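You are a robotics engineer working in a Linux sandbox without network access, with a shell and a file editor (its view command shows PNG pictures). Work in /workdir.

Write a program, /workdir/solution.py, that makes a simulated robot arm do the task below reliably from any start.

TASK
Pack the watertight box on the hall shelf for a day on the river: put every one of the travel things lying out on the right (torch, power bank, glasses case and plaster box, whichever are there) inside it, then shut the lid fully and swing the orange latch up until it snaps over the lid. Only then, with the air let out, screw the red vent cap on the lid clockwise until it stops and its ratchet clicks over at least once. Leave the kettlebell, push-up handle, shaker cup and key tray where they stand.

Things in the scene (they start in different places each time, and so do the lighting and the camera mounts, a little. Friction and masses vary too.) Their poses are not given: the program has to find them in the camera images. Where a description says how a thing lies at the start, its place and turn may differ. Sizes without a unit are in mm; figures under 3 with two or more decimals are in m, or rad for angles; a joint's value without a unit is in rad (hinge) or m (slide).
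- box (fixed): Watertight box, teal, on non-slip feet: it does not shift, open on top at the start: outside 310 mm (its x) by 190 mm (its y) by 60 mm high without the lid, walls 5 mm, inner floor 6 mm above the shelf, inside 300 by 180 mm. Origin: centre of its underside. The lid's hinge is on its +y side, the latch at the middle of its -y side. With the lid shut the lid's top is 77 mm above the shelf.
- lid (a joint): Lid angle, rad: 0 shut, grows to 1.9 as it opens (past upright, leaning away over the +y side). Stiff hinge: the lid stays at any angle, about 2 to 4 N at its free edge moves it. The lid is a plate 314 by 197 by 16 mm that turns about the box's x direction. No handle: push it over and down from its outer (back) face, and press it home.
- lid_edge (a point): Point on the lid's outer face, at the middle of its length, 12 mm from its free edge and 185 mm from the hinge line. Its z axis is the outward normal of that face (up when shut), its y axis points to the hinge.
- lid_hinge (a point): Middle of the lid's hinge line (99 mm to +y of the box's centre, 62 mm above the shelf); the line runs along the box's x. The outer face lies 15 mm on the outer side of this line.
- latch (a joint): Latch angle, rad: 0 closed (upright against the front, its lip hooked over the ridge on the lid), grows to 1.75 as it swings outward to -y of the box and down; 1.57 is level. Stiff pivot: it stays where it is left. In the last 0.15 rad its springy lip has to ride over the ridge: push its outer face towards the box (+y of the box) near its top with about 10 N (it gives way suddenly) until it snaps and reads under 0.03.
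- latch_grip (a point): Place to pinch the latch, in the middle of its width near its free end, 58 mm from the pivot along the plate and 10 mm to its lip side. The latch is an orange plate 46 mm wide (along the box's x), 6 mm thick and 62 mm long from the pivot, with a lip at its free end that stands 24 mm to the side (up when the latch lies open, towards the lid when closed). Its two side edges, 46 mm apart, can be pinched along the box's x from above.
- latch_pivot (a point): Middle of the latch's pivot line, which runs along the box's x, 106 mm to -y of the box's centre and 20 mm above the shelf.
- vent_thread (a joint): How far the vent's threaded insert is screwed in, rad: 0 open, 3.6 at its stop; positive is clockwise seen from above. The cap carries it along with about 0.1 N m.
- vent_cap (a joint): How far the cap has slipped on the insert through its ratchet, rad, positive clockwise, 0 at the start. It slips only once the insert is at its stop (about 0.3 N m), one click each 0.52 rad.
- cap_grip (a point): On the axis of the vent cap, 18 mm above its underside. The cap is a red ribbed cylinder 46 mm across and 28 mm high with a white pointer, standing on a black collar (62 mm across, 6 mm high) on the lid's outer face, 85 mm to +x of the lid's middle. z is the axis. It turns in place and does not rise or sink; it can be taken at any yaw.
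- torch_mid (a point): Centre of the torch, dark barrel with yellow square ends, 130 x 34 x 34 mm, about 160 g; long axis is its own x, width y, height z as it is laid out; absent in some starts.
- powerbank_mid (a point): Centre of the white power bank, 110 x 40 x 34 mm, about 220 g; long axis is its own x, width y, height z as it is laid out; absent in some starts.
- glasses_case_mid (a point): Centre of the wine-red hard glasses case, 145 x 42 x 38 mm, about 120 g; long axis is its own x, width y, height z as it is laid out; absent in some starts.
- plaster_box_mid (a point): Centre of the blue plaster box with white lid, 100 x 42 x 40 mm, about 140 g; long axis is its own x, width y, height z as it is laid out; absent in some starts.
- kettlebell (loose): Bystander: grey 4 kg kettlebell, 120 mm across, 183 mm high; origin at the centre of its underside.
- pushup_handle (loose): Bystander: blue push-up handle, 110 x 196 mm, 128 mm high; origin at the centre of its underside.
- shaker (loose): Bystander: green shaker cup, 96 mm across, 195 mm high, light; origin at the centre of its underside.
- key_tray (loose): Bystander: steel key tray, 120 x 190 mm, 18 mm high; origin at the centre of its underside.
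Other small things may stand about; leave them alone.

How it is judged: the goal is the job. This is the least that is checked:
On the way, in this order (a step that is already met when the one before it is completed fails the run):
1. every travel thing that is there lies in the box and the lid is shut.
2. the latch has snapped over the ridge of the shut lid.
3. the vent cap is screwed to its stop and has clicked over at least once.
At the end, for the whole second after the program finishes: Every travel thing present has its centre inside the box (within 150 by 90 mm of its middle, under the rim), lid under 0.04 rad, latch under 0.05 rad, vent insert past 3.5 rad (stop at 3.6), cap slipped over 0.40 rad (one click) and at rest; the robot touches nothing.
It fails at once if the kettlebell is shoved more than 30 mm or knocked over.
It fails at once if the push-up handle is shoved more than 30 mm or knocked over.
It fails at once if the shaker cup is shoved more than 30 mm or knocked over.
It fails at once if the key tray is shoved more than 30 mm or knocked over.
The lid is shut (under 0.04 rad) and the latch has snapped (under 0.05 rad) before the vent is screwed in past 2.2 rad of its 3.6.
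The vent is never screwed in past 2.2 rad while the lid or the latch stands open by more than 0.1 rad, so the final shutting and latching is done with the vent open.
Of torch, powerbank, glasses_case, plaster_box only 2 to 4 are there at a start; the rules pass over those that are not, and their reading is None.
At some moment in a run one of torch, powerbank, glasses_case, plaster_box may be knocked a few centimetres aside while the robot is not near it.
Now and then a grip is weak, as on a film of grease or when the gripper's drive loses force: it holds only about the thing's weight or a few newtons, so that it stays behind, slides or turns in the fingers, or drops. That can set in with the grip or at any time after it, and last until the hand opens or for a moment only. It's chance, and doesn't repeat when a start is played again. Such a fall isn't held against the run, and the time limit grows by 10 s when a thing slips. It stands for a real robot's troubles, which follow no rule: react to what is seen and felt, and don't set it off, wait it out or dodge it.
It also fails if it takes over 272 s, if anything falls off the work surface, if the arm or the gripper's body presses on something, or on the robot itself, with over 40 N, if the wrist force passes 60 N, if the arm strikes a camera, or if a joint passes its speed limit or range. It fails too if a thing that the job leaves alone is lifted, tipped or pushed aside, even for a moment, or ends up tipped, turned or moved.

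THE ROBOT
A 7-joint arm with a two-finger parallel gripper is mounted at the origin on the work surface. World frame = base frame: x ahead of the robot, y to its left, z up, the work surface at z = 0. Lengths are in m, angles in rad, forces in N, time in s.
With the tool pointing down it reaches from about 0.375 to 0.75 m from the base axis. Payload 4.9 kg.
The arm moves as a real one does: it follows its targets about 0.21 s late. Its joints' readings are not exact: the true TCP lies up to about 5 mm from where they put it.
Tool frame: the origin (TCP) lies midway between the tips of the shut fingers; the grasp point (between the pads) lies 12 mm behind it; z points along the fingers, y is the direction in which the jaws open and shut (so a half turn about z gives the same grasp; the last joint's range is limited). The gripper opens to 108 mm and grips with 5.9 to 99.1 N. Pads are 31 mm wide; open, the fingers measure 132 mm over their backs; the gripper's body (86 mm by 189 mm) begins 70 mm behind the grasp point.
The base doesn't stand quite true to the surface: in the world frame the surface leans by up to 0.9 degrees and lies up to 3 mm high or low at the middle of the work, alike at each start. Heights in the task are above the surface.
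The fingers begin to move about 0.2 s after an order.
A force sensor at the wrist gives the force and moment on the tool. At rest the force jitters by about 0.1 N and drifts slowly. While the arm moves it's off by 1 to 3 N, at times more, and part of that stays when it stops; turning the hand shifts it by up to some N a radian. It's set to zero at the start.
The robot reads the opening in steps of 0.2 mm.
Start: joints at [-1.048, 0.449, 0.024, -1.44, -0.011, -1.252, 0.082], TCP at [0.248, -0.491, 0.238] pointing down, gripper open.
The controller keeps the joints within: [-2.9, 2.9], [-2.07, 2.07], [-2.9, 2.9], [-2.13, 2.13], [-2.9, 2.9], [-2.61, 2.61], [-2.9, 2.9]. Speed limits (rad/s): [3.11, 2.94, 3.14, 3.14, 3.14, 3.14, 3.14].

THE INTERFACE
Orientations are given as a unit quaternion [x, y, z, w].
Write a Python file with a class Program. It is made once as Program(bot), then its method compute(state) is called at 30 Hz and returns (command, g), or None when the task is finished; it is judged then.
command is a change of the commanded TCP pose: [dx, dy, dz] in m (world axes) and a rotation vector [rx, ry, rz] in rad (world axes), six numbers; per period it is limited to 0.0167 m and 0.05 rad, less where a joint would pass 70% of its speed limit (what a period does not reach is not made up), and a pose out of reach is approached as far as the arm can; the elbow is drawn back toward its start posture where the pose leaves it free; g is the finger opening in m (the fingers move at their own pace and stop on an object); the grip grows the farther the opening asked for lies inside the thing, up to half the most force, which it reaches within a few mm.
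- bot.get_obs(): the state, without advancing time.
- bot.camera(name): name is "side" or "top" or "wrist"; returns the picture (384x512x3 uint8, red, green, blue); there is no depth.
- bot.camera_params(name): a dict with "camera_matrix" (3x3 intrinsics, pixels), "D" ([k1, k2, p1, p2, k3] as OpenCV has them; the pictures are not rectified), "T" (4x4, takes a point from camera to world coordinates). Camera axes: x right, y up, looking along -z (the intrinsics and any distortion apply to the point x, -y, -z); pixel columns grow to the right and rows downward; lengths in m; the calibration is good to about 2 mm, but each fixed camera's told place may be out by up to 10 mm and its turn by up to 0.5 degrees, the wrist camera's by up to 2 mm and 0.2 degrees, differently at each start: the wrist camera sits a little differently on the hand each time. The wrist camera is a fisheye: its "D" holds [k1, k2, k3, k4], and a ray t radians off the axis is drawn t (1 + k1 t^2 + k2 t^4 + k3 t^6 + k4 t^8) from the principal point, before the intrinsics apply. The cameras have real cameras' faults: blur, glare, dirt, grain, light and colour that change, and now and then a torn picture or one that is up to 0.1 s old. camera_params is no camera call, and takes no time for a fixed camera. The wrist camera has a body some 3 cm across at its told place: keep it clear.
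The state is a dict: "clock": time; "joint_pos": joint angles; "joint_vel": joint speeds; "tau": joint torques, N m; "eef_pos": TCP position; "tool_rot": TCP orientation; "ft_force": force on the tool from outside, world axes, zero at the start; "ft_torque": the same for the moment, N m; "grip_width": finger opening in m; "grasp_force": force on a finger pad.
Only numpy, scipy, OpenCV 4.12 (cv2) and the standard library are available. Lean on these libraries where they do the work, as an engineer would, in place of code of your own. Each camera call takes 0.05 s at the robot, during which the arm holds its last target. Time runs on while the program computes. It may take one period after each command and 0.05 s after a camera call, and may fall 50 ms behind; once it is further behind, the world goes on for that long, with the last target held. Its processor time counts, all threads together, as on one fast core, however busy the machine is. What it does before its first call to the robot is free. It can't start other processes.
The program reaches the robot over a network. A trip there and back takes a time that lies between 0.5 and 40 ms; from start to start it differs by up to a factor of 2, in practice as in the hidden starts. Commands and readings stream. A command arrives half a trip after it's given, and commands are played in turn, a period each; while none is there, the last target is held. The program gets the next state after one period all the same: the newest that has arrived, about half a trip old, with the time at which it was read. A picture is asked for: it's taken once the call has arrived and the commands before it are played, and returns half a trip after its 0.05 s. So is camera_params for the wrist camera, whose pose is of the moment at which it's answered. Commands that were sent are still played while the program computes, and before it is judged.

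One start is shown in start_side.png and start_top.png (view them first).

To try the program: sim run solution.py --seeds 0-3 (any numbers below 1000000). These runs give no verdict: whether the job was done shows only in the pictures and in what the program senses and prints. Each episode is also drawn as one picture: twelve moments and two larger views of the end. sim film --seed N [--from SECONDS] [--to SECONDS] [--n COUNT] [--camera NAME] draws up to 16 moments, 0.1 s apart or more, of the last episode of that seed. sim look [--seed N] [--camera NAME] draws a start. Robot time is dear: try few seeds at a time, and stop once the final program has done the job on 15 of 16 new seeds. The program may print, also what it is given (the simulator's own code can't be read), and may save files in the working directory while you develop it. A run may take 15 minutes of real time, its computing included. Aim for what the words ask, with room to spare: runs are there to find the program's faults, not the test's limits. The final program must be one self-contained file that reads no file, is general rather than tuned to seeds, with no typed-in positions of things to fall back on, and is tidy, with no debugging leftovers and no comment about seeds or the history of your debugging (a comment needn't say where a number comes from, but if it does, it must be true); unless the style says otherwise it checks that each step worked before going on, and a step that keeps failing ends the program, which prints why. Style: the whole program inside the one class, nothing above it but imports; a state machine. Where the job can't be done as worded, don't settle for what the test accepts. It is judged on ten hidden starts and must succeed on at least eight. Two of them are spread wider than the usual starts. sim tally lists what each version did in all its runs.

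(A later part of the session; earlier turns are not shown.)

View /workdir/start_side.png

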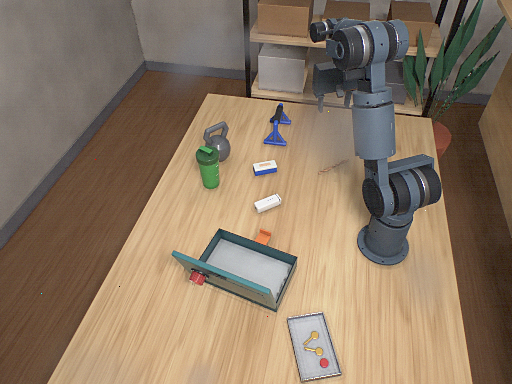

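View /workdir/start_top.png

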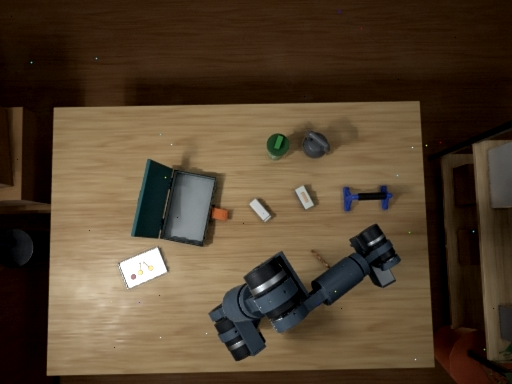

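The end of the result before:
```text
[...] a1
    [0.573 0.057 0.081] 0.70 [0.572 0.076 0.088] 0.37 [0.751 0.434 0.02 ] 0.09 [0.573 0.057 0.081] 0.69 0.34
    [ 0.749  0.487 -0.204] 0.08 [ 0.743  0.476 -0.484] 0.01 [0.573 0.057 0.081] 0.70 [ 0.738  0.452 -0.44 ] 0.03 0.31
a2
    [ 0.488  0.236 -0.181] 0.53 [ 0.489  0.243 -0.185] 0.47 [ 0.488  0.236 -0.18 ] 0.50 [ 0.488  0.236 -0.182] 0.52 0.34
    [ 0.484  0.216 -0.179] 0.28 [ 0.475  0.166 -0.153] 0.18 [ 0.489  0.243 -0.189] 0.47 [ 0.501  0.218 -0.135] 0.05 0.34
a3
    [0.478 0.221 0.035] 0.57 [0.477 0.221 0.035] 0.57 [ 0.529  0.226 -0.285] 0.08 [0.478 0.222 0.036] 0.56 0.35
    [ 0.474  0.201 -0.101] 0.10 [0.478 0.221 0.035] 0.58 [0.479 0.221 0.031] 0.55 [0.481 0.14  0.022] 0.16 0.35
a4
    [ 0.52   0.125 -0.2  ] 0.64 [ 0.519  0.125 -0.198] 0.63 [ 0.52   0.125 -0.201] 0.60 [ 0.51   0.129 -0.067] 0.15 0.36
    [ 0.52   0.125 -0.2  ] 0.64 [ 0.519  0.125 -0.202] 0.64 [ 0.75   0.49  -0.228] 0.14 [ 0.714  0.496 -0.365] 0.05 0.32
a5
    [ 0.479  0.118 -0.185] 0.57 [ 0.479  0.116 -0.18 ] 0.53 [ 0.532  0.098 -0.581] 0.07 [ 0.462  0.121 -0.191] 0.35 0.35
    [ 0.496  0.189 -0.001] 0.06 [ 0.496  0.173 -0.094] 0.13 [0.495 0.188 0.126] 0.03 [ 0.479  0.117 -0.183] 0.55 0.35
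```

```bash
cd /workdir; cat > solution.py <<'E'
from collections import Counter
from types import SimpleNamespace

import cv2
import numpy as np
from scipy.optimize import minimize
from scipy.spatial.transform import Rotation


class Program:
    """Packs the travel things into the box, shuts and latches it, and screws the vent in.

    A state machine: each state is a generator that yields robot commands and returns the
    name of the next state. Things are found by fitting their outlines to wrist pictures.
    A thing's pose is (x, y, z, yaw); a hand pose is (x, y, z, yaw, tilt about x, tilt about y).
    """

    RATE = 30
    OPEN = 0.108
    HOVER = 0.24            # the fingertips clear every bystander
    CARRY = 0.125           # the hand's body clears the bystanders, a held thing the box's rim
    TOUCH_SPEED = 0.004     # the arm is stiff and late, so hard contacts are made this slowly
    PAD = 0.0155            # half the width of a finger
    WRIST, SHOULDER, MIN_REACH = 0.354, 0.293, 0.425    # TCP to wrist, shoulder height, shoulder to wrist
    MAX_TWIST = 2.6         # usable range of the last joint
    FLOOR, LID_TOP = 0.006, 0.077
    LID_HINGE, LATCH_PIVOT = (0.099, 0.062), (-0.106, 0.020)    # y, z in the box's frame
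    # Length, width where it is gripped, height.
    THINGS = {"torch": (0.130, 0.028, 0.034), "glasses case": (0.145, 0.042, 0.038),
              "power bank": (0.110, 0.040, 0.034), "plaster box": (0.100, 0.042, 0.040)}
    # Azimuth, radius and outward tilt of the hand for the pictures of the whole shelf.
    SURVEY = ((-0.72, 0.51, 0.10), (-0.42, 0.58, 0.35), (-0.25, 0.47, 0.0), (0.12, 0.52, 0.15))
    SHELF = (0.22, 0.92, -0.80, 0.55)
    # Weights on log(R, G, B) that set a colour apart from what lies around it.
    COLOURS = {"white": (-2.5, -2.0, 7.5), "dark": (-3.0, -4.0, 5.0), "wine": (-0.5, -6.0, 4.5),
               "yellow": (1.5, 3.5, -5.0), "orange": (6.0, -3.0, -3.0), "red": (4.0, -4.0, 0.0),
               "green": (-4.0, 5.0, -1.0), "blue": (-2.0, -1.0, 3.0), "teal": (-4.0, -1.0, 2.0)}

    def __init__(self, bot):
        cv2.setNumThreads(1)
        self.models = self.make_models()
        self.bot = bot
        self.now = bot.get_obs()
        self.sent_pos = np.array(self.now["eef_pos"])
        self.sent_rot = Rotation.from_quat(self.now["tool_rot"])
        ahead = self.sent_rot.apply([1, 0, 0])
        self.pose = np.r_[self.sent_pos, np.arctan2(ahead[1], ahead[0]), 0, 0]
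        self.opening = self.OPEN
        self.forces = [np.zeros(3)]
        self.box = None
        self.bystanders, self.loose, self.packed = [], [], []
        self.thing = None
        self.level = 0.0
        self.failures = Counter()
        self.state = "survey"
        self.commands = self.run()

    def compute(self, state):
        self.now = state
        self.forces = self.forces[-4:] + [np.array(state["ft_force"])]
        return next(self.commands, None)

    def run(self):
        while self.state != "end":
            self.state = yield from getattr(self, self.state)()

    def retry(self, state, why, limit=3):
        """The state to go on with after a failed step, or the end if it keeps failing."""
        self.failures[why] += 1
        if self.failures[why] > limit:
            print(f"Giving up: {why}.")
            return "end"
        print(f"Trying again: {why}.")
        return state

    # ---------------------------------------------------------------- states: packing

    def survey(self):
        """Picture the shelf; find the box, the bystanders and the things still lying out."""
        self.opening = self.OPEN
        yield from self.rise(0.30)
        views = []
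        from_right = self.pose[1] < -0.25
        for azimuth, radius, tilt in self.SURVEY if from_right else self.SURVEY[::-1]:
            c, s = np.cos(azimuth), np.sin(azimuth)
            yield from self.glide([radius * c, radius * s, 0.40, azimuth, tilt * s, -tilt * c], speed=0.3)
            views.append((yield from self.look()))
        if self.box is None:
            box = self.find(views, "box", (0.3, 0.8, -0.15, 0.55), np.arange(-0.9, 0.9, 0.04), 8)
            if box.score < 0.3:
                return self.retry("survey", "the box is not to be seen", 1)
            self.box = box
        self.hide(views, self.models["box cover"], self.box.pose)
        if not self.bystanders:
            for name, yaws in (("shaker", [0]), ("handle", np.arange(0, np.pi, 0.1)), ("kettlebell", np.arange(0, np.pi, 0.2))):
                self.bystanders.append(self.find(views, name, self.SHELF, yaws, 3))
                self.hide(views, self.models[name], self.bystanders[-1].pose)
        for thing in self.bystanders:
            self.hide(views, self.models[thing.name], thing.pose)
        self.loose = self.find_things(views)
        if not self.packed and not self.loose:
            return self.retry("survey", "no travel things are to be seen", 1)
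        if not self.packed:
            return "measure_box"
        return "choose" if self.loose else "shut_lid"

    def measure_box(self):
        """Fit the box again from right above it."""
        yield from self.glide(self.at_box(0, 0.02, 0.31, self.box_yaws()[0]), speed=0.3)
        view = yield from self.look()
        for thing in self.bystanders + self.loose:
            self.hide([view], self.models[thing.name], thing.pose, 2)
        pose, score = self.fit([view], self.models["box"], self.box.pose)
        if score < 0.25:
            self.box = None
            return self.retry("survey", "the box is not where it seemed to be", 1)
        self.box.pose = pose
        return "choose"

    def choose(self):
        """Take the thing with the most room around it next."""
        if not self.loose:
            return "survey"
        self.thing = max(self.loose, key=lambda thing: self.plan_grasp(thing).merit)
        yield from self.rise(self.HOVER)
        return "sight"

    def sight(self):
        """Look at the thing from right above, as it or its neighbours may have moved."""
        thing, before = self.thing, self.thing.pose
        self.opening = self.OPEN
        grasp = self.plan_grasp(thing)
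        yield from self.glide(np.r_[before[:2], self.HOVER, grasp.pose[3], 0, 0], speed=0.3)
        view = yield from self.look()
        self.hide([view], self.models["box cover"], self.box.pose)
        for other in self.bystanders:
            self.hide([view], self.models[other.name], other.pose, 2)
        for other in self.loose:
            if np.linalg.norm(other.pose[:2] - before[:2]) < 0.2:
                self.track(view, other)
        if thing.score < 0.35:
            return self.retry("survey", f"the {thing.name} is not where it was seen")
        if np.linalg.norm(thing.pose[:2] - before[:2]) > 0.02:
            return self.retry("sight", f"the {thing.name} has moved")
        return "pick"

    def pick(self):
        thing = self.thing
        grasp = self.grasp = self.plan_grasp(thing)
        if grasp.room <= 0:
            return self.retry("survey", f"there is no room for the hand at the {thing.name}", 1)
        self.opening = grasp.opening
        back = np.r_[self.rotation(grasp.pose).apply([0, 0, -1]), 0, 0, 0]
        yield from self.glide(grasp.pose + (self.HOVER - grasp.pose[2]) * back)
        yield from self.glide(grasp.pose + 0.05 * back, speed=0.2)
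        if not (yield from self.glide(grasp.pose + 0.002 * back, speed=0.06, limit=6)):
            return self.retry("survey", f"the fingers met something on the way to the {thing.name}")
        yield from self.settle()
        hit = yield from self.touch((0, 0, -1), 0.025, 3)
        print("TOUCH", hit, grasp)
        self.level = hit[2] - (grasp.pose[2] - self.level - grasp.low)
        grasp = self.grasp = self.plan_grasp(thing)
        yield from self.glide(grasp.pose, speed=0.05)
        width = self.THINGS[thing.name][1]
        yield from self.set_fingers(width - 0.012)
        self.held = self.now["grip_width"]
        print("HELD", self.held, self.now["grasp_force"])
        if abs(self.held - width) > 0.009 or not self.holding():
            yield from self.set_fingers(grasp.opening)
            return self.retry("survey", f"the fingers did not get hold of the {thing.name}")
        if not (yield from self.glide(grasp.pose + (self.CARRY - grasp.pose[2]) / back[2] * back, speed=0.15, watch=self.holding)):
            return "dropped"
        return "carry"

    def carry(self):
        self.slot = self.plan_slot()
        if self.slot is None:
            print(f"Giving up: there is no room in the box for the {self.thing.name}.")
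            return "end"
        for pose in self.plan_route(self.slot):
            if not (yield from self.glide(pose, speed=0.2, watch=self.holding)):
                return "dropped"
        yield from self.settle()
        return "place" if self.holding() else "dropped"

    def place(self):
        """Lower the thing in a light grip, which gives way if it meets anything, until it stands."""
        thing, slot = self.thing, self.slot
        yield from self.set_fingers(self.now["grip_width"] - 0.001)
        print("LIGHT", self.now["grip_width"], self.now["grasp_force"])
        yield from self.glide(slot + (0, 0, 0.007, 0, 0, 0), speed=0.07, limit=6)
        yield from self.settle()
        hit = yield from self.touch((0, 0, -1), 0.014, 3, speed=0.01)
        print("PLACE", hit, slot)
        yield from self.set_fingers(self.held + 0.008)
        yield from self.rise(self.HOVER)
        self.opening = self.OPEN
        yield from self.glide(self.at_box(0, 0.0, self.HOVER, self.box_yaws()[0]), speed=0.3)
        yield from self.look()
        self.loose.remove(thing)
        thing.pose = self.pose_in_hand(slot)
        self.packed.append(thing)
        return "choose"

    def dropped(self):
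        yield from self.set_fingers(self.grasp.opening)
        return self.retry("survey", f"the {self.thing.name} slipped from the fingers", 4)

    # ---------------------------------------------------------------- states: closing

    def shut_lid(self):
        """Push the lid over with shut fingertips, press it home, and feel that it lies level."""
        self.opening = 0.0
        x, radius, yaw = -0.06, 0.165, self.box_yaws()[0]
        hinge_y, hinge_z = self.LID_HINGE

        def on_lid(angle):
            y = hinge_y - radius * np.cos(angle) + 0.015 * np.sin(angle) + self.PAD
            return self.at_box(x, y, hinge_z + radius * np.sin(angle) + 0.015 * np.cos(angle), yaw)

        yield from self.rise(0.30)
        yield from self.glide(self.at_box(x, 0.225, 0.30, yaw), speed=0.3)
        yield from self.glide(self.at_box(x, 0.225, hinge_z + radius, yaw))
        yield from self.settle()
        if not (yield from self.glide(*map(on_lid, np.linspace(np.pi / 2, 0.06, 20)), speed=0.06, limit=15)):
            return self.retry("shut_lid", "the lid does not go down", 1)
        yield from self.settle()
        front = yield from self.touch((0, 0, -1), 0.025, 11)
        yield from self.glide(self.at_box(x, hinge_y - radius + self.PAD, self.LID_TOP + 0.015, yaw))
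        yield from self.glide(self.at_box(x, 0.07, self.LID_TOP + 0.015, yaw))
        if front is None:
            return self.retry("shut_lid", "the lid is not to be felt", 1)
        yield from self.glide(np.r_[self.pose[:2], front[2] + 0.005, self.pose[3:]], speed=0.02, limit=5)
        yield from self.settle()
        rear = yield from self.touch((0, 0, -1), 0.012, 4)
        print("LID", front, rear)
        if rear is None or front[2] - rear[2] > 0.03 * np.linalg.norm(front - rear):
            return self.retry("shut_lid", "the lid does not shut fully", 1)
        self.box.pose[2] = front[2] - self.LID_TOP
        return "raise_latch"

    def raise_latch(self):
        """Pinch the latch's side edges lightly and swing it up; it turns between the pads."""
        self.opening = self.OPEN
        yaw = self.box_yaws()[0]
        yield from self.rise(0.2)
        yield from self.glide(self.at_box(0, -0.10, self.HOVER, yaw), speed=0.3)
        view = yield from self.look()
        angle = 1.7

        def pinch(a):
            y, z = self.hinged([[0, -0.096, 0.078]], self.LATCH_PIVOT, a)[0, 1:]
            return self.at_box(0, y, max(z - 0.012, 0.008), yaw)

        self.opening = 0.07
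        yield from self.glide(pinch(angle) + (0, 0, 0.06, 0, 0, 0), speed=0.2)
        yield from self.glide(pinch(angle), speed=0.05, limit=6)
        yield from self.settle()
        yield from self.pinch(0.046, 0.001)
        print("LATCH", self.now["grip_width"], self.now["grasp_force"], self.now["ft_force"])
        self.held = self.now["grip_width"]
        self.shift = self.pose - pinch(angle)
        raised = yield from self.glide(*(pinch(a) + self.shift for a in np.linspace(angle, 0.5, 15)), speed=0.04, limit=25)
        yield from self.settle()
        raised = raised and self.holding()
        yield from self.set_fingers(0.07)
        yield from self.rise(0.12)
        return "snap_latch" if raised else self.retry("raise_latch", "the latch slipped from the fingers")

    def snap_latch(self):
        """Push the latch's top towards the box until it has snapped and stands at its stop."""
        yaw = self.box_yaws()[0]
        shut = self.LATCH_PIVOT[0] - 0.003 - self.PAD
        self.opening = 0.0
        yield from self.glide(self.at_box(0, shut - 0.06, 0.12, yaw))
        yield from self.glide(self.at_box(0, shut - 0.06, 0.055, yaw), speed=0.1, limit=6)
        yield from self.glide(self.at_box(0, shut - 0.016, 0.062, yaw), speed=0.04, limit=8)
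        yield from self.settle()
        push = self.placed([0, 1, 0], (0, 0, 0, self.box.pose[3]))
        stop = yield from self.touch(push, 0.026, 20)
        print("SNAP", None if stop is None else (stop - self.box.pose[:3]) @ push - shut)
        yield from self.glide(self.at_box(0, shut - 0.02, 0.065, yaw))
        yield from self.rise(0.15)
        self.opening = self.OPEN
        yield from self.glide(self.at_box(0, -0.10, self.HOVER, yaw), speed=0.3)
        view = yield from self.look()
        if stop is None or (stop - self.box.pose[:3]) @ push < shut - 0.006:
            return self.retry("snap_latch", "the latch does not snap", 2)
        return "find_cap"

    def find_cap(self):
        self.opening = self.OPEN
        yield from self.rise(0.2)
        centre = self.placed([0.085, 0, 0], self.box.pose)
        yield from self.glide(np.r_[centre[:2], 0.2, self.cap_yaws(centre)[0], 0, 0], speed=0.3)
        view = yield from self.look()
        pose, score = self.fit([view], self.models["cap"], np.r_[centre, 0])
        print("CAP", pose[:3] - centre, score)
        if score < 0.3:
            return self.retry("find_cap", "the vent cap is not to be seen", 2)
        self.cap = pose[:3]
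        return "screw"

    def screw(self):
        """Turn the cap clockwise, giving way sideways, until its ratchet is felt to click."""
        first, last = self.cap_yaws(self.cap)
        self.opening = 0.07
        grip = np.r_[self.cap + (0, 0, self.LID_TOP + 0.013), first, 0, 0]
        yield from self.glide(grip + (0, 0, 0.04, 0, 0, 0), speed=0.2)
        yield from self.glide(grip, speed=0.04, limit=6)
        yield from self.settle()
        rest, rest_torque = self.force(), self.now["ft_torque"][2]
        yield from self.pinch(0.046, 0.002)
        clicks, peak, rate = 0, 0.0, 0.0
        while self.pose[3] > last and clicks < 2:
            rate = min(rate + 0.05, 0.7)
            yield from self.step(self.pose + np.r_[self.give(rest), -rate / self.RATE, 0, 0])
            torque = self.now["ft_torque"][2] - rest_torque
            peak = max(peak, torque)
            if peak > 0.2 and torque < 0.5 * peak:
                clicks, peak = clicks + 1, 0.0
        yield from self.wait(0.3)
        yield from self.set_fingers(0.07)
        yield from self.rise(0.16)
        return "withdraw" if clicks >= 2 else self.retry("screw", "the vent cap has not clicked", 5)

    def withdraw(self):
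        yield from self.rise(self.HOVER)
        yield from self.settle()
        print("The box is packed, shut and latched, and the vent is screwed in.")
        return "end"

    # ---------------------------------------------------------------- planning

    def at_box(self, x, y, z, yaw):
        """Upright hand pose at a point of the box's frame."""
        return np.r_[self.placed([x, y, z], self.box.pose), yaw, 0, 0]

    def yaws_within_range(self, position, yaws):
        """Those yaws of the hand that the last joint allows at a position."""
        straight = np.arctan2(position[1], position[0]) + 0.17
        return [yaw for yaw in yaws if abs(straight - yaw) < self.MAX_TWIST]

    def box_yaws(self, x=0.0):
        """Yaws that put the jaws along the box, first the one with the camera away from the lid."""
        return self.yaws_within_range(self.placed([x, 0, 0], self.box.pose), self.box.pose[3] + np.pi * np.array([-0.5, 0.5]))

    def cap_yaws(self, centre):
        """First and last yaw of the longest clockwise stroke that keeps the hand clear."""
        points = self.points_of(self.bystanders, centre)
        strokes = [[]]
        for yaw in self.yaws_within_range(centre, np.arange(4, -4, -0.05)):
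            if self.room(np.r_[centre[:2], self.LID_TOP + 0.013, yaw, 0, 0], self.hand_boxes(0.07), points) > 0.01:
                strokes[-1].append(yaw)
            else:
                strokes.append([])
        stroke = max(strokes, key=len) or self.box_yaws()[:1]
        return stroke[0], stroke[-1]

    def points_of(self, things, centre, radius=0.2):
        """The surface points of things that lie within a radius of a place."""
        points = np.vstack([np.empty((0, 3))] + [self.placed(p, t.pose) for t in things for _, p, _ in self.models[t.name]])
        return points[np.linalg.norm(points[:, :2] - centre[:2], axis=1) < radius].astype(np.float32)

    def room(self, pose, boxes, points):
        """Distance from cuboids in the tool frame to the nearest point, negative if one is inside."""
        local = ((points - pose[:3]) @ self.rotation(pose).as_matrix()).astype(np.float32)
        beyond = np.maximum(boxes[:, None, 0::2] - local, local - boxes[:, None, 1::2])
        distance = np.linalg.norm(np.maximum(beyond, 0), axis=2) + np.minimum(beyond.max(2), 0)
        return distance.min(initial=1.0)

    def plan_grasp(self, thing):
        """The grasp across a thing that best trades room for the hand against a square, central hold."""
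        _, width, height = self.THINGS[thing.name]
        others = [t for t in self.loose + self.packed if t is not thing] + [self.box]
        near, off_limits = self.points_of(others, thing.pose, 0.15), self.points_of(self.bystanders, thing.pose)
        along = self.placed([1, 0, 0], (0, 0, 0, thing.pose[3]))
        yaws = self.yaws_within_range(thing.pose, thing.pose[3] + np.pi * np.arange(-4, 4))
        options = [(0.02 * abs(roll) + 0.2 * abs(shift) + 0.5 * (0.011 - gap) + 0.0005 * abs(yaw - self.pose[3]), yaw, roll, shift, gap)
                   for yaw in yaws for roll in np.linspace(-0.36, 0.36, 9) for shift in np.linspace(-0.024, 0.024, 5) for gap in (0.011, 0.006)]
        best = None
        for cost, yaw, roll, shift, gap in sorted(options):
            if best and best.merit > 0.018 - cost:
                break
            pose = np.r_[thing.pose[:2] + shift * along[:2], self.level + height / 2, yaw, roll * along[:2]]
            dip = (width / 2 + gap + 0.013) * abs(np.sin(roll))
            low = max(0.009 - dip, 0.005)
            depth = (height / 2 - low - dip) / np.cos(roll)
            pose[:3] += self.rotation(pose).apply([0, 0, depth])
            boxes = self.hand_boxes(width + 2 * gap)
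            rooms = self.room(pose, boxes, off_limits), self.room(pose, boxes, near)
            merit = min(rooms[0], rooms[1] + 0.008, 0.018) - cost - (min(rooms) <= 0)
            if best is None or merit > best.merit:
                best = SimpleNamespace(pose=pose, opening=width + 2 * gap, room=min(rooms), merit=merit, depth=depth, low=low,
                                       shift=shift * np.cos(yaw - thing.pose[3]), turn=thing.pose[3] - yaw)
        return best

    def pose_in_hand(self, pose):
        """Pose of the held thing for an upright hand pose."""
        height = self.THINGS[self.thing.name][2]
        return np.r_[self.placed([-self.grasp.shift, 0, self.grasp.depth - height / 2], pose), pose[3] + self.grasp.turn]

    def load_boxes(self, opening):
        """The hand and the thing in it as cuboids in the tool frame."""
        length, width, height = self.THINGS[self.thing.name]
        centre = np.array([-self.grasp.shift, 0, -self.grasp.depth])
        half = np.array([length, max(width, height), height]) / 2
        return np.vstack([self.hand_boxes(opening), np.c_[centre - half, centre + half].ravel()], dtype=np.float32)

    def plan_slot(self):
        """Hand pose that stands the held thing across the box, as far from the robot as there is room."""
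        z = self.FLOOR + self.THINGS[self.thing.name][2] / 2 - self.grasp.depth
        boxes = self.load_boxes(self.held + 0.008)
        for margin in (0.009, 0.004):
            for x in np.arange(0.11, -0.115, -0.003):
                for yaw in self.box_yaws(x):
                    pose = self.at_box(x, self.grasp.shift * np.sin(yaw - self.box.pose[3]), z, yaw)
                    if (self.room(pose, boxes, self.points_of([self.box] + self.packed, pose, 0.15)) > margin
                            and self.room(pose, boxes, self.points_of(self.bystanders, pose)) > margin + 0.005):
                        return pose
        return None

    def plan_route(self, slot):
        """Waypoints to above the slot: low, and straight in over the box's front, where there is room."""
        start, end = self.pose, np.r_[slot[:2], self.CARRY, slot[3:]]
        front = end + np.r_[self.placed([0, -0.18, 0], (0, 0, 0, self.box.pose[3])), 0, 0, 0]
        inward = np.r_[start[:2] / np.linalg.norm(start[:2]), 0, 0, 0, 0]
        routes = [[front, end], [start - 0.08 * inward, front, end], [end], [start - 0.08 * inward, end],
                  [(start + end) / 2 - 0.1 * inward, end]]
        boxes = self.load_boxes(self.held)
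        points = self.points_of(self.bystanders + [self.box], start, 1.0)
        points = points[points[:, 2] > 0.07]
        for route in routes:
            poses = np.vstack([np.linspace(a, b, 20) for a, b in zip([start] + route, route)])
            rooms = [self.room(p, boxes, points[np.linalg.norm(points[:, :2] - p[:2], axis=1) < 0.15]) for p in poses]
            if min(rooms) > min(0.02, rooms[0] - 0.001, rooms[-1] - 0.001):
                return route
        return [np.r_[start[:2], self.HOVER, start[3:]], np.r_[end[:2], self.HOVER, end[3:]], end]

    # ---------------------------------------------------------------- motion

    def rotation(self, pose):
        """The hand's orientation; close to the base it leans out as much as the elbow needs."""
        upright = Rotation.from_euler("xz", [np.pi, pose[3]])
        tilt = np.r_[pose[4:], 0]
        wrist = pose[:3] + Rotation.from_rotvec(tilt).apply([0, 0, self.WRIST]) - (0, 0, self.SHOULDER)
        radius = np.hypot(*wrist[:2])
        short = max(np.sqrt(max(self.MIN_REACH ** 2 - wrist[2] ** 2, 0)) - radius, 0)
        return Rotation.from_rotvec(tilt + np.cross([0, 0, 1], wrist) / radius * short / self.WRIST) * upright

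    def force(self):
        return np.mean(self.forces, axis=0)

    def holding(self):
        return self.now["grasp_force"] > 1 and self.now["grip_width"] > self.held - 0.005

    def step(self, pose):
        """Command one period's motion towards a hand pose."""
        self.pose = np.array(pose, float)
        move = self.pose[:3] - self.sent_pos
        turn = (self.rotation(self.pose) * self.sent_rot.inv()).as_rotvec()
        move *= 0.016 / max(np.linalg.norm(move), 0.016)
        turn *= 0.045 / max(np.linalg.norm(turn), 0.045)
        self.sent_pos = self.sent_pos + move
        self.sent_rot = Rotation.from_rotvec(turn) * self.sent_rot
        yield np.r_[move, turn], self.opening

    def wait(self, seconds):
        for _ in range(round(seconds * self.RATE)):
            yield from self.step(self.pose)

    def settle(self):
        """Wait for the arm to stand still, and make up for any motion the controller left out."""
        for _ in range(2):
            yield from self.wait(0.3)
            for _ in range(20):
                if np.abs(self.now["joint_vel"]).max() < 0.015:
                    break
                yield from self.step(self.pose)
            position, rotation = np.array(self.now["eef_pos"]), Rotation.from_quat(self.now["tool_rot"])
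            if np.linalg.norm(position - self.sent_pos) < 0.003 and (rotation * self.sent_rot.inv()).magnitude() < 0.012:
                return
            print("RESYNC", position - self.sent_pos, (rotation * self.sent_rot.inv()).as_rotvec(), self.now["joint_pos"])
            self.sent_pos, self.sent_rot = position, rotation

    def glide(self, *poses, speed=0.15, limit=20, watch=None):
        """Move smoothly through hand poses. False if a force over the limit or the watch stopped it."""
        path = np.vstack([self.pose, *poses])
        legs = np.diff(path, axis=0)
        times = np.r_[0, np.cumsum(np.maximum(np.linalg.norm(legs[:, :3], axis=1) / speed, np.linalg.norm(legs[:, 3:], axis=1) / 0.8))]
        count = int(self.RATE * max(times[-1], 0.45 * np.sqrt(times[-1]))) + 1
        rest = self.force()
        for i in range(1, count + 1):
            at = times[-1] * (1 - np.cos(np.pi * i / count)) / 2
            yield from self.step([np.interp(at, times, column) for column in path.T])
            if np.linalg.norm(self.forces[-1] - rest) > limit:
                print("BUMP", self.forces[-1] - rest, self.now["eef_pos"])
                yield from self.back_off(self.pose[:3] - self.now["eef_pos"])
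                return False
            if watch and not watch():
                return False
        return True

    def rise(self, z):
        if self.pose[2] < z:
            yield from self.glide(np.r_[self.pose[:2], z, self.pose[3:]], speed=0.2)

    def back_off(self, direction):
        """Pull the target back at once to just short of where the hand is."""
        short = 0.001 * np.asarray(direction) / (np.linalg.norm(direction) + 1e-9)
        self.pose = np.r_[self.now["eef_pos"] - short, self.pose[3:]]
        yield from self.wait(0.25)

    def touch(self, direction, distance, force, speed=TOUCH_SPEED):
        """Creep on until a force resists; returns where, or None if nothing did."""
        rest, direction = self.force(), np.array(direction, float)
        for _ in range(int(distance / speed * self.RATE)):
            yield from self.step(self.pose + np.r_[direction * speed / self.RATE, 0, 0, 0])
            if (rest - self.forces[-1]) @ direction > force:
                where = np.array(self.now["eef_pos"])
                yield from self.back_off(direction)
                return where
        return None

    def give(self, rest):
        """One period's motion that gives way to the force on the hand."""
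        force = self.forces[-1] - rest
        return (force - np.clip(force, -2, 2)) * (0.00015, 0.00015, 0.00005) / self.RATE

    def set_fingers(self, opening):
        """Move the fingers and wait until they stand."""
        self.opening = opening
        yield from self.wait(0.35)
        for _ in range(15):
            before = self.now["grip_width"]
            yield from self.wait(0.1)
            if abs(self.now["grip_width"] - before) < 0.0003:
                return

    def pinch(self, width, squeeze):
        """Close slowly on a fixed thing, letting it centre the hand."""
        rest = self.force()
        yield from self.set_fingers(width + 0.008)
        while self.opening > width - squeeze:
            self.opening -= 0.006 / self.RATE
            yield from self.step(self.pose + np.r_[self.give(rest), 0, 0, 0])
        for _ in range(20):
            yield from self.step(self.pose + np.r_[self.give(rest), 0, 0, 0])

    # ---------------------------------------------------------------- shapes

    @staticmethod
    def block(x0, x1, y0, y1, z0, z1):
        """Points on the faces of a cuboid."""
        lo, hi = np.array([x0, y0, z0]), np.array([x1, y1, z1])
        axes = [np.linspace(a, b, int((b - a) / 0.011) + 2) for a, b in zip(lo, hi)]
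        points = np.stack(np.meshgrid(*axes), -1).reshape(-1, 3)
        return points[((points == lo) | (points == hi)).any(1)]

    @staticmethod
    def tube(start, end, *radii):
        """Points on a round body whose radius runs through the radii from start to end."""
        start, end = np.array(start, float), np.array(end, float)
        turn = np.linspace(0, 2 * np.pi, 24, endpoint=False)
        ring = np.c_[np.cos(turn), np.sin(turn)] @ np.linalg.svd([end - start])[2][1:]
        share = np.linspace(0, 1, int(np.linalg.norm(end - start) / 0.01) + 2)
        radius = np.interp(share, np.linspace(0, 1, len(radii)), radii)
        return np.vstack([start + s * (end - start) + r * ring for s, r in zip(share, radius)])

    @staticmethod
    def hinged(points, pivot, angle):
        """Points turned about the line along x through the pivot (y, z)."""
        return Rotation.from_euler("x", angle).apply(points - np.r_[0, pivot]) + np.r_[0, pivot]

    @staticmethod
    def placed(points, pose):
        """Points of a thing's frame in the world."""
        c, s = np.cos(pose[3]), np.sin(pose[3])
        return np.asarray(points) @ np.array([[c, s, 0], [-s, c, 0], [0, 0, 1]]) + pose[:3]

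    @staticmethod
    def hand_boxes(opening):
        """Fingers, their carriages, body, wrist and camera as (x0, x1, y0, y1, z0, z1) in the tool frame."""
        half = opening / 2
        return np.float32([[-0.016, 0.016, half, half + 0.013, -0.082, 0], [-0.016, 0.016, -half - 0.013, -half, -0.082, 0],
                           [-0.016, 0.016, half, half + 0.04, -0.082, -0.068], [-0.016, 0.016, -half - 0.04, -half, -0.082, -0.068],
                           [-0.066, 0.023, -0.095, 0.095, -0.3, -0.082],
                           [0, 0.045, -0.045, 0.045, -0.3, -0.15], [0, 0.103, -0.02, 0.02, -0.3, -0.168]])

    def latch_shape(self, angle):
        plate = self.block(-0.023, 0.023, -0.109, -0.103, 0.020, 0.082)
        lip = self.block(-0.023, 0.023, -0.109, -0.082, 0.082, 0.087)
        return self.hinged(np.vstack([plate, lip]), self.LATCH_PIVOT, angle)

    def make_models(self):
        """Each thing as convex parts: (colour or None, surface points, height at which to look for it)."""
        block, tube = self.block, self.tube
        lid = block(-0.157, 0.157, -0.098, 0.099, 0.061, 0.077)
        open_lid = (None, np.vstack([self.hinged(lid, self.LID_HINGE, -a) for a in (1.55, 1.95)]), 0.15)
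        latch = ("orange", self.latch_shape(1.7), 0.02)
        ball = 0.06 * np.sqrt(1 - np.linspace(-0.98, 0.98, 13) ** 2)
        ends = (-0.086, 0.086)
        return {
            "box": [*(("teal", block(-0.155, 0.155, y, y + 0.005, 0.006, 0.06), 0.055) for y in (-0.095, 0.09)),
                    *(("teal", block(x, x + 0.005, -0.095, 0.095, 0.006, 0.06), 0.055) for x in (-0.155, 0.15)),
                    latch, open_lid],
            "box cover": [(None, block(-0.155, 0.155, -0.095, 0.095, 0, 0.06), 0.06), latch, open_lid],
            "cap": [("red", tube((0, 0, 0.083), (0, 0, 0.111), 0.023), 0.11)],
            "shaker": [("green", tube((0, 0, 0), (0, 0, 0.15), 0.037, 0.045), 0.1),
                       ("green", tube((0, 0, 0.15), (0, 0, 0.175), 0.048), 0.17),
                       (None, tube((0, 0, 0.175), (0, 0, 0.195), 0.035), 0.19)],
            "handle": [*(("blue", block(-0.055, 0.055, y - 0.011, y + 0.011, 0, 0.018), 0.015) for y in ends),
                       *(("blue", tube((0, y, 0.01), (0, y, 0.122), 0.012), 0.06) for y in ends),
                       *((None, tube((x, y, 0.015), (0, y, 0.065), 0.008), 0.04) for x in (-0.045, 0.045) for y in ends),
                       ("dark", tube((0, -0.062, 0.11), (0, 0.062, 0.11), 0.018), 0.11),
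                       (None, tube((0, -0.098, 0.11), (0, 0.098, 0.11), 0.013), 0.11)],
            "kettlebell": [("dark", tube((0, 0, -0.003), (0, 0, 0.115), *ball), 0.056),
                           ("dark", tube((-0.055, 0, 0.17), (0.055, 0, 0.17), 0.013), 0.17),
                           *((None, tube((0.035 * s, 0, 0.095), (0.053 * s, 0, 0.165), 0.014), 0.13) for s in (-1, 1))],
            "torch": [("dark", tube((-0.057, 0, 0.017), (0.031, 0, 0.017), 0.014), 0.02),
                      ("yellow", block(0.031, 0.065, -0.017, 0.017, 0, 0.034), 0.025),
                      ("yellow", block(-0.065, -0.057, -0.017, 0.017, 0, 0.034), 0.025)],
            "glasses case": [("wine", block(-0.0725, 0.0725, -0.021, 0.021, 0.003, 0.034), 0.025)],
            "power bank": [("white", block(-0.055, 0.055, -0.02, 0.02, 0.002, 0.032), 0.025)],
            "plaster box": [("white", block(-0.05, 0.05, -0.021, 0.021, 0, 0.04), 0.028)],
        }

    # ---------------------------------------------------------------- vision

    def look(self):
        """A wrist picture taken at rest: the median of three, against grain and torn frames."""
        yield from self.settle()
        rgb = np.median([self.bot.camera("wrist") for _ in range(3)], axis=0)
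        return self.make_view(rgb, self.bot.camera_params("wrist"), self.now)

    def make_view(self, rgb, camera, state):
        """A view has the camera, the picture's log colours, a mask of free pixels and the shelf's colour."""
        view = SimpleNamespace(K=np.array(camera["camera_matrix"]), D=np.array(camera["D"], float), T=np.array(camera["T"]))
        view.log = np.log(cv2.GaussianBlur(rgb.astype(np.float32), (0, 0), 0.7) + 8)
        view.free = np.ones(rgb.shape[:2], np.float32)
        tool = Rotation.from_quat(state["tool_rot"])
        hand = [(None, tool.apply(self.block(*box[:4], max(box[4], -0.15), box[5])) + state["eef_pos"], 0)
                for box in self.hand_boxes(state["grip_width"])[:5].astype(float)]
        self.hide([view], hand, np.zeros(4), 5)
        view.shelf = np.median(view.log[view.free > 0], axis=0)
        return view

    @staticmethod
    def pinhole(view, points):
        rays = (points - view.T[:3, 3]) @ view.T[:3, :3] * (1, -1, -1)
        return rays[:, :2] / np.maximum(rays[:, 2:], 1e-3)

    def project(self, view, points):
        return cv2.fisheye.distortPoints(self.pinhole(view, points)[None], view.K, view.D)[0].astype(np.float32)

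    @staticmethod
    def sample(image, pixels):
        return cv2.remap(image, pixels, None, cv2.INTER_LINEAR)

    def outline(self, view, points, pose, step):
        """Points in the thing's frame, about a step of pixels apart, around the outline of a convex part."""
        hull = cv2.convexHull(self.pinhole(view, self.placed(points, pose)).astype(np.float32), returnPoints=False)[:, 0]
        loop = points[np.r_[hull, hull[0]]]
        pixels = self.project(view, self.placed(loop, pose))
        length = np.r_[0, np.cumsum(np.linalg.norm(np.diff(pixels, axis=0), axis=1))]
        at = np.linspace(0, length[-1], max(8, int(length[-1] / step)), endpoint=False)
        return np.stack([np.interp(at, length, column) for column in loop.T], 1)

    def silhouette(self, view, points, pose):
        pixels = self.project(view, self.placed(self.outline(view, points, pose, 2), pose))
        return cv2.fillPoly(np.zeros(view.free.shape, np.uint8), [np.round(pixels).astype(np.int32)], 1)

    def hide(self, views, parts, pose, margin=4):
        """Take the pixels of a known thing out of all further searches."""
        for view in views:
            mask = np.max([self.silhouette(view, points, pose) for _, points, _ in parts], axis=0)
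            view.free = view.free * (1 - cv2.dilate(mask, np.ones((2 * margin + 1,) * 2)))

    def overhead(self, views, colour, grid, z):
        """How much each place of a level grid has the colour, over the views that see it."""
        points = np.c_[grid.reshape(-1, 2), np.full(grid[..., 0].size, z)]
        total, seen = 0, 0
        for view in views:
            pixels = self.project(view, points).reshape(grid.shape)
            free = self.sample(view.free, pixels)
            total = total + free * np.tanh((self.sample(view.log, pixels) - view.shelf) @ np.float32(self.COLOURS[colour]) / 2)
            seen = seen + free
        return total / np.maximum(seen, 1)

    def search(self, views, parts, region, yaws, count, cell=0.005):
        """Rough poses in the region (x0, x1, y0, y1) at which the thing's plan stands out most."""
        half = int(max(np.hypot(*p[:, :2].T).max() for _, p, _ in parts) / cell) + 4
        xs, ys = (np.arange(lo - half * cell, hi + half * cell, cell) for lo, hi in (region[:2], region[2:]))
        grid = np.stack(np.meshgrid(xs, ys), -1)
        maps = {key: self.overhead(views, key[0], grid, key[1]) for key in {part[::2] for part in parts if part[0]}}
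        plans = [cv2.convexHull(p[:, :2].astype(np.float32))[:, 0] / cell for _, p, _ in parts]
        scores = []
        for yaw in yaws:
            turn = np.array([[np.cos(yaw), np.sin(yaw)], [-np.sin(yaw), np.cos(yaw)]])
            masks = [cv2.fillConvexPoly(np.zeros((2 * half + 1,) * 2, np.uint8), np.int32((plan @ turn + half) * 16), 1, shift=4)
                     for plan in plans]
            outside, score = 1 - np.max(masks, axis=0), 0
            for key, image in maps.items():
                inner = np.max([mask for mask, part in zip(masks, parts) if part[::2] == key], axis=0)
                ring = cv2.dilate(inner, cv2.getStructuringElement(cv2.MORPH_ELLIPSE, (7, 7))) * outside
                kernel = np.float32(inner / inner.sum() - ring / max(ring.sum(), 1))
                score = score + cv2.matchTemplate(image, kernel, cv2.TM_CCORR) * np.sqrt(inner.sum())
            scores.append(score)
        best, best_yaw = np.max(scores, axis=0), np.argmax(scores, axis=0)
        poses = []
        for _ in range(count):
            col, row = cv2.minMaxLoc(best)[3]
            poses.append(np.array([xs[col + half], ys[row + half], 0, yaws[best_yaw[row, col]]]))
            cv2.circle(best, (col, row), round(0.02 / cell), -1e3, -1)
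        return poses

    def edges(self, view, parts, pose, step):
        """The outline points of a thing that the view can see, their outward normals and their colours."""
        masks = [self.silhouette(view, points, pose) for _, points, _ in parts]
        covered, found = sum(masks), []
        for (colour, points, _), mask in zip(parts, masks):
            if colour:
                loop = self.outline(view, points, pose, step)
                pixels = self.project(view, self.placed(loop, pose))
                along = np.roll(pixels, -1, 0) - np.roll(pixels, 1, 0)
                normal = along[:, ::-1] * np.float32([1, -1]) / (np.linalg.norm(along, axis=1, keepdims=True) + 1e-6)
                outer = self.sample(view.free * (covered == mask), (pixels + 3 * normal)[None])[0]
                keep = outer * self.sample(view.free, (pixels - 3 * normal)[None])[0] > 0.9
                found.append((loop[keep], normal[keep], np.tile(self.COLOURS[colour], (keep.sum(), 1))))
        return [np.vstack(column) for column in zip(*found)]

    def contrast(self, views, edges, poses, reach):
        """For each pose the mean step in colour across the outline: near 1 if it is there all round."""
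        steps = [np.zeros((len(poses), 12))]    # so that a barely visible outline scores low
        for view, (points, normal, colour) in zip(views, edges):
            if len(points):
                pixels = self.project(view, np.vstack([self.placed(points, pose) for pose in poses])).reshape(len(poses), -1, 2)
                step = self.sample(view.log, pixels - reach * normal) - self.sample(view.log, pixels + reach * normal)
                steps.append(np.tanh(0.7 * np.einsum("pnc,nc->pn", step, colour)))
        return np.hstack(steps).mean(1)

    def fit(self, views, parts, pose):
        """Slide and turn the outline onto the pictures; returns the pose and its contrast."""
        size = max(np.hypot(*p[:, :2].T).max() for _, p, _ in parts)
        unit = 0.001 * np.array([[1, 0, 0, 0], [0, 1, 0, 0], [0, 0, 0, 1 / size]])
        poses = pose + 3 * np.mgrid[-4:5, -4:5, -2:3].reshape(3, -1).T @ unit
        pose = poses[self.contrast(views, [self.edges(view, parts, pose, 9) for view in views], poses, 2.5).argmax()]
        edges = [self.edges(view, parts, pose, 4) for view in views]
        best = minimize(lambda d: -self.contrast(views, edges, [pose + d @ unit], 1.8)[0], np.zeros(3), method="Nelder-Mead",
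                        options={"initial_simplex": np.vstack([np.zeros(3), 2 * np.eye(3)]), "xatol": 0.15, "fatol": 1})
        return pose + best.x @ unit, -best.fun

    def candidates(self, views, name, region, yaws, count):
        parts = self.models[name]
        fits = [self.fit(views, parts, pose) for pose in self.search(views, parts, region, yaws, count)]
        return [SimpleNamespace(name=name, pose=pose, score=score) for pose, score in fits]

    def find(self, views, name, region, yaws, count):
        return max(self.candidates(views, name, region, yaws, count), key=lambda thing: thing.score)

    @staticmethod
    def thing_yaws(name):
        return np.arange(0, 2 * np.pi if name == "torch" else np.pi, 0.15)

    def find_things(self, views):
        """The travel things on the shelf, the clearest first, each kind and each place only once."""
        found = [thing for name in self.THINGS for thing in self.candidates(views, name, self.SHELF, self.thing_yaws(name), 6)]
        things = []
        for thing in sorted(found, key=lambda t: -t.score):
            taken = any(t.name == thing.name or len(self.points_of([t], thing.pose, 0.015)) for t in things)
            if thing.score > 0.4 and not taken:
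                things.append(thing)
        return things

    def track(self, view, thing):
        """Find a thing again near its last place."""
        x, y = thing.pose[:2]
        found = self.candidates([view], thing.name, (x - 0.06, x + 0.06, y - 0.06, y + 0.06), self.thing_yaws(thing.name), 3)
        best = max(found, key=lambda t: t.score - np.linalg.norm(t.pose[:2] - (x, y)))
        thing.score = best.score
        if best.score > 0.35:
            thing.pose = best.pose
E
cat > dev/wrap.py <<'E'


import pickle as _pk
np.set_printoptions(precision=4,suppress=True,linewidth=200)
_Base=Program
class Program(_Base):
    def __init__(s,bot):
        s.shots=[];s.log=[];s.last=None
        super().__init__(bot)
    def make_view(s,rgb,cam,st):
        s.shots.append(('wrist',rgb.astype(np.uint8),cam,st,s.state,None if s.box is None else s.box.pose.copy(),[(t.name,t.pose.copy()) for t in s.packed]))
        return super().make_view(rgb,cam,st)
    def compute(s,st):
        try: r=super().compute(st)
        except Exception:
            import traceback;print(traceback.format_exc());r=None
        s.log.append((st,s.pose.copy(),s.opening,s.state))
        if s.state!=s.last:
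            f=lambda L:[(t.name,t.pose.round(4).tolist(),round(float(t.score),2)) for t in L]
            ex=''
            if s.last=='survey': ex=f([s.box]+s.bystanders+s.loose) if s.box else ''
            if s.last=='measure_box' and s.box: ex=f([s.box])
            if s.last=='sight': ex=f([s.thing])
            print(round(st['clock'],1),s.state,ex);s.last=s.state
        if r is None: _pk.dump((s.shots,s.log),open('/workdir/data/last.pkl','wb'))
        return r
E
cat > dev/go.sh <<'E'
cd /workdir; cat solution.py dev/wrap.py > dev/run.py
for s in "$@"; do rm -f data/last.pkl; sim run dev/run.py --seeds $s; mv data/last.pkl data/r$s.pkl; done
E
cat > dev/ts.py <<'E'
import sys,time;sys.path[:0]=['dev','.']
from v import *
from solution import Program
np.set_printoptions(precision=3,suppress=True,linewidth=200)
class Bot:
    def get_obs(s): return load('b1')[0][3]
for n in sys.argv[1:]:
    P=Program(Bot());sh=[s for s in load(n) if s[0]=='wrist'][:4];it=iter(sh)
    def look():
        s=next(it);return P.make_view(s[1],s[2],s[3]);yield
    P.look=look;t=time.time();g=P.survey()
    for _ in g: pass
    print(n,round(time.time()-t,1),*[f'{t.name} {t.pose[[0,1,3]]} {t.score:.2f};' for t in [P.box]+P.bystanders])
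    for th in P.loose:
        t=time.time();g=P.grasp=P.plan_grasp(th);P.thing=th;P.held=P.THINGS[th.name][1];sl=P.plan_slot();P.pose=np.r_[g.pose[:2],P.CARRY,g.pose[3:]];r=P.plan_route(sl)
        print('   ',th.name,th.pose[[0,1,3]],round(th.score,2),'room %.3f roll %.2f shift %.3f open %.3f'%(g.room,np.hypot(*g.pose[4:]),g.shift,g.opening-P.held),'slot',sl[:4],len(r),r[0][2],round(time.time()-t,2))
        th.pose,old=P.pose_in_hand(sl),th.pose;P.packed.append(th)
E
python3 dev/ts.py b0 b24 b35 b18 b22 b1 b4 b8 b13 b15 b20 b23 b26 b29
```

```text
b0 1.3 box [0.465 0.263 0.22 ] 0.55; shaker [ 0.736 -0.141  0.308] 0.34; handle [ 0.507 -0.528  2.99 ] 0.65; kettlebell [ 0.826 -0.374  1.16 ] 0.41;
    glasses case [ 0.646 -0.317  2.35 ] 0.57 room 0.045 roll 0.00 shift -0.000 open 0.022 slot [ 0.563  0.285  0.015 -1.351] 3 0.125 0.03
    torch [ 0.366 -0.384  5.384] 0.52 room 0.080 roll 0.00 shift 0.000 open 0.022 slot [ 0.502  0.272  0.015 -1.351] 2 0.125 0.07
    power bank [ 0.917 -0.285  1.574] 0.41 room 0.018 roll 0.00 shift -0.024 open 0.022 slot [0.443 0.234 0.015 1.791] 3 0.24 0.21
b24 1.4 box [ 0.533  0.111 -0.176] 0.49; shaker [ 0.81  -0.118 -0.038] 0.25; handle [ 0.503 -0.58   2.965] 0.68; kettlebell [ 0.719 -0.367  0.567] 0.39;
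    plaster box [ 0.461 -0.153  1.128] 0.63 room 0.079 roll 0.00 shift 0.000 open 0.022 slot [ 0.633  0.094  0.015 -1.747] 2 0.125 0.02
    power bank [ 0.393 -0.335  0.374] 0.58 room 0.044 roll 0.00 shift 0.000 open 0.022 slot [ 0.565  0.106  0.015 -1.747] 2 0.125 0.07
    torch [ 0.524 -0.323  3.078] 0.49 room 0.054 roll 0.00 shift -0.000 open 0.022 slot [ 0.506  0.116  0.015 -1.747] 2 0.125 0.12
b35 1.2 box [0.442 0.107 0.092] 0.65; shaker [ 0.803 -0.098  0.244] 0.53; handle [ 0.51  -0.579  0.173] 0.67; kettlebell [ 0.718 -0.302  0.598] 0.49;
    plaster box [ 0.578 -0.413  2.998] 0.65 room 0.016 roll 0.09 shift 0.024 open 0.022 slot [ 0.544  0.092  0.015 -1.479] 2 0.125 0.07
    power bank [ 0.536 -0.161  1.53 ] 0.61 room 0.060 roll 0.00 shift -0.000 open 0.022 slot [ 0.473  0.11   0.015 -1.479] 2 0.125 0.07
    glasses case [0.661 0.507 2.931] 0.48 room 1.000 roll 0.00 shift -0.000 open 0.022 slot [ 0.405  0.103  0.015 -1.479] 3 0.24 0.21
b18 1.2 box [ 0.509  0.133 -0.192] 0.61; shaker [ 0.771 -0.107  0.059] 0.43; handle [ 0.549 -0.566  2.863] 0.74; kettlebell [ 0.778 -0.309  1.382] 0.59;
    power bank [ 0.534 -0.251  0.186] 0.6 room 0.135 roll 0.00 shift 0.000 open 0.022 slot [ 0.611  0.113  0.015 -1.762] 2 0.125 0.02
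    glasses case [0.282 0.451 2.928] 0.46 room 1.000 roll 0.00 shift -0.000 open 0.022 slot [ 0.543  0.126  0.015 -1.762] 3 0.24 0.14
b22 1.3 box [0.487 0.133 0.088] 0.61; shaker [ 0.779 -0.116  0.363] 0.39; handle [ 0.525 -0.56  -0.037] 0.82; kettlebell [ 0.689 -0.212  2.537] 0.47;
    plaster box [ 0.543 -0.252  0.413] 0.88 room 0.031 roll 0.00 shift -0.000 open 0.022 slot [ 0.588  0.141  0.015 -1.482] 3 0.125 0.04
    power bank [ 0.425 -0.162  0.121] 0.78 room 0.042 roll 0.00 shift 0.000 open 0.022 slot [ 0.519  0.135  0.015 -1.482] 2 0.125 0.07
    torch [ 0.391 -0.288  0.425] 0.61 room 0.120 roll 0.00 shift 0.000 open 0.022 slot [ 0.456  0.13   0.015 -1.482] 2 0.125 0.13
    glasses case [0.666 0.508 2.913] 0.51 room 1.000 roll 0.00 shift -0.000 open 0.022 slot [ 0.394  0.124  0.015 -1.482] 3 0.24 0.29
b1 1.4 box [0.575 0.057 0.081] 0.76; shaker [ 0.763 -0.101  0.354] 0.47; handle [ 0.496 -0.576  0.088] 0.79; kettlebell [ 0.702 -0.327  2.409] 0.65;
    plaster box [ 0.613 -0.212  2.665] 0.83 room 0.025 roll 0.09 shift -0.000 open 0.022 slot [ 0.675  0.066  0.015 -1.49 ] 1 0.125 0.06
    power bank [ 0.488 -0.418 -0.08 ] 0.82 room 0.008 roll 0.36 shift 0.000 open 0.022 slot [ 0.607  0.06   0.027 -1.49 ] 1 0.125 0.18
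    glasses case [ 0.42  -0.241  0.441] 0.66 room 1.000 roll 0.00 shift 0.000 open 0.022 slot [ 0.538  0.054  0.015 -1.49 ] 2 0.125 0.14
b4 1.3 box [ 0.52   0.125 -0.2  ] 0.61; shaker [ 0.771 -0.08   0.325] 0.60; handle [ 0.532 -0.531  0.176] 0.77; kettlebell [ 0.789 -0.279  2.175] 0.68;
    plaster box [ 0.548 -0.227  0.457] 0.79 room 0.047 roll 0.00 shift 0.000 open 0.022 slot [ 0.619  0.105  0.015 -1.771] 2 0.125 0.02
    power bank [ 0.356 -0.323  2.329] 0.69 room 0.101 roll 0.00 shift -0.000 open 0.022 slot [ 0.552  0.119  0.015 -1.771] 2 0.125 0.07
    torch [ 0.643 -0.145  1.043] 0.62 room 0.027 roll 0.09 shift 0.000 open 0.022 slot [ 0.49   0.131  0.015 -1.771] 2 0.125 0.14
    glasses case [0.664 0.509 2.913] 0.46 room 1.000 roll 0.00 shift -0.000 open 0.022 slot [ 0.428  0.144  0.015 -1.771] 3 0.24 0.3
b8 1.3 box [ 0.491  0.054 -0.023] 0.67; shaker [ 0.771 -0.104  0.316] 0.49; handle [ 0.49  -0.573  2.866] 0.71; kettlebell [ 0.846 -0.314  0.786] 0.60;
    glasses case [ 0.654 -0.298  0.375] 0.76 room 0.050 roll 0.00 shift 0.000 open 0.022 slot [ 0.592  0.052  0.015 -1.594] 2 0.125 0.02
    plaster box [ 0.444 -0.206  1.569] 0.73 room 0.069 roll 0.00 shift 0.000 open 0.022 slot [ 0.523  0.053  0.015 -1.594] 2 0.125 0.07
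    power bank [ 0.557 -0.381  0.359] 0.67 room 0.038 roll 0.00 shift -0.000 open 0.022 slot [ 0.454  0.055  0.015 -1.594] 2 0.125 0.13
b13 1.5 box [ 0.514  0.184 -0.104] 0.65; shaker [ 0.81  -0.084  0.178] 0.49; handle [ 0.446 -0.555  2.86 ] 0.79; kettlebell [ 0.743 -0.264  0.71 ] 0.62;
    power bank [ 0.469 -0.384  2.931] 0.84 room 0.018 roll 0.36 shift -0.000 open 0.022 slot [ 0.615  0.173  0.027 -1.675] 2 0.125 0.06
    plaster box [ 0.365 -0.325 -0.068] 0.83 room 0.087 roll 0.00 shift 0.000 open 0.022 slot [ 0.546  0.181  0.015 -1.675] 2 0.125 0.09
    torch [ 0.686 -0.124  2.359] 0.64 room 0.017 roll 0.00 shift -0.024 open 0.022 slot [0.481 0.163 0.015 1.466] 2 0.125 0.2
b15 1.7 box [ 0.582  0.085 -0.167] 0.75; shaker [ 0.797 -0.12   0.19 ] 0.36; handle [ 0.533 -0.554  0.022] 0.72; kettlebell [ 0.771 -0.346  1.809] 0.45;
    power bank [ 0.547 -0.182  1.902] 0.74 room 0.037 roll 0.00 shift -0.000 open 0.022 slot [ 0.682  0.068  0.015 -1.738] 1 0.125 0.05
    glasses case [ 0.55  -0.317  1.644] 0.65 room 0.065 roll 0.00 shift -0.000 open 0.022 slot [ 0.614  0.079  0.015 -1.738] 2 0.125 0.09
    plaster box [0.382 0.39  1.322] 0.49 room 0.009 roll 0.00 shift 0.000 open 0.022 slot [ 0.546  0.091  0.015 -1.738] 3 0.24 0.26
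b20 1.7 box [ 0.569  0.148 -0.138] 0.76; shaker [ 0.816 -0.102  0.197] 0.60; handle [ 0.464 -0.549 -0.081] 0.80; kettlebell [ 0.614 -0.444 -0.166] 0.64;
    power bank [ 0.477 -0.342  2.743] 0.86 room 0.018 roll 0.09 shift -0.000 open 0.022 slot [ 0.669  0.134  0.015 -1.709] 2 0.125 0.03
    glasses case [ 0.63  -0.276  3.013] 0.74 room 0.022 roll 0.00 shift -0.000 open 0.022 slot [ 0.6    0.144  0.015 -1.709] 2 0.125 0.09
    plaster box [0.338 0.468 0.193] 0.51 room 1.000 roll 0.00 shift 0.000 open 0.022 slot [ 0.532  0.153  0.015 -1.709] 3 0.24 0.25
b23 1.7 box [ 0.513  0.233 -0.182] 0.63; shaker [ 0.774 -0.074  0.424] 0.22; handle [ 0.464 -0.602  0.165] 0.70; kettlebell [ 0.738 -0.292  2.658] 0.27;
    glasses case [ 0.457 -0.225  1.579] 0.72 room 1.000 roll 0.00 shift 0.000 open 0.022 slot [ 0.612  0.214  0.015 -1.753] 2 0.125 0.02
    torch [ 0.522 -0.404  6.108] 0.59 room 0.021 roll 0.09 shift 0.000 open 0.022 slot [ 0.55   0.226  0.015 -1.753] 2 0.125 0.08
b26 1.5 box [0.446 0.129 0.091] 0.66; shaker [ 0.898 -0.023  0.015] 0.45; handle [ 0.553 -0.542  0.068] 0.72; kettlebell [ 0.648  0.497 -0.17 ] 0.34;
    plaster box [ 0.494 -0.099  0.438] 0.71 room 0.009 roll 0.00 shift 0.000 open 0.022 slot [ 0.546  0.138  0.015 -1.48 ] 2 0.125 0.02
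    power bank [ 0.647 -0.233  0.109] 0.68 room 0.049 roll 0.00 shift 0.000 open 0.022 slot [ 0.477  0.132  0.015 -1.48 ] 2 0.125 0.09
    glasses case [ 0.613 -0.054  0.125] 0.62 room 0.032 roll 0.00 shift 0.000 open 0.022 slot [ 0.409  0.126  0.015 -1.48 ] 2 0.125 0.16
    torch [ 0.519 -0.27   3.506] 0.57 room 0.073 roll 0.00 shift -0.000 open 0.022 slot [ 0.343  0.12   0.015 -1.48 ] 2 0.125 0.24
b29 1.6 box [ 0.452  0.251 -0.096] 0.66; shaker [ 0.806 -0.097 -0.192] 0.47; handle [ 0.509 -0.566  2.948] 0.77; kettlebell [ 0.748 -0.332  1.32 ] 0.57;
    power bank [ 0.526 -0.353  0.79 ] 0.85 room 0.052 roll 0.00 shift -0.000 open 0.022 slot [ 0.553  0.241  0.015 -1.667] 2 0.125 0.02
    plaster box [ 0.358 -0.273  0.448] 0.75 room 1.000 roll 0.00 shift -0.000 open 0.022 slot [ 0.484  0.248  0.015 -1.667] 2 0.125 0.09
```

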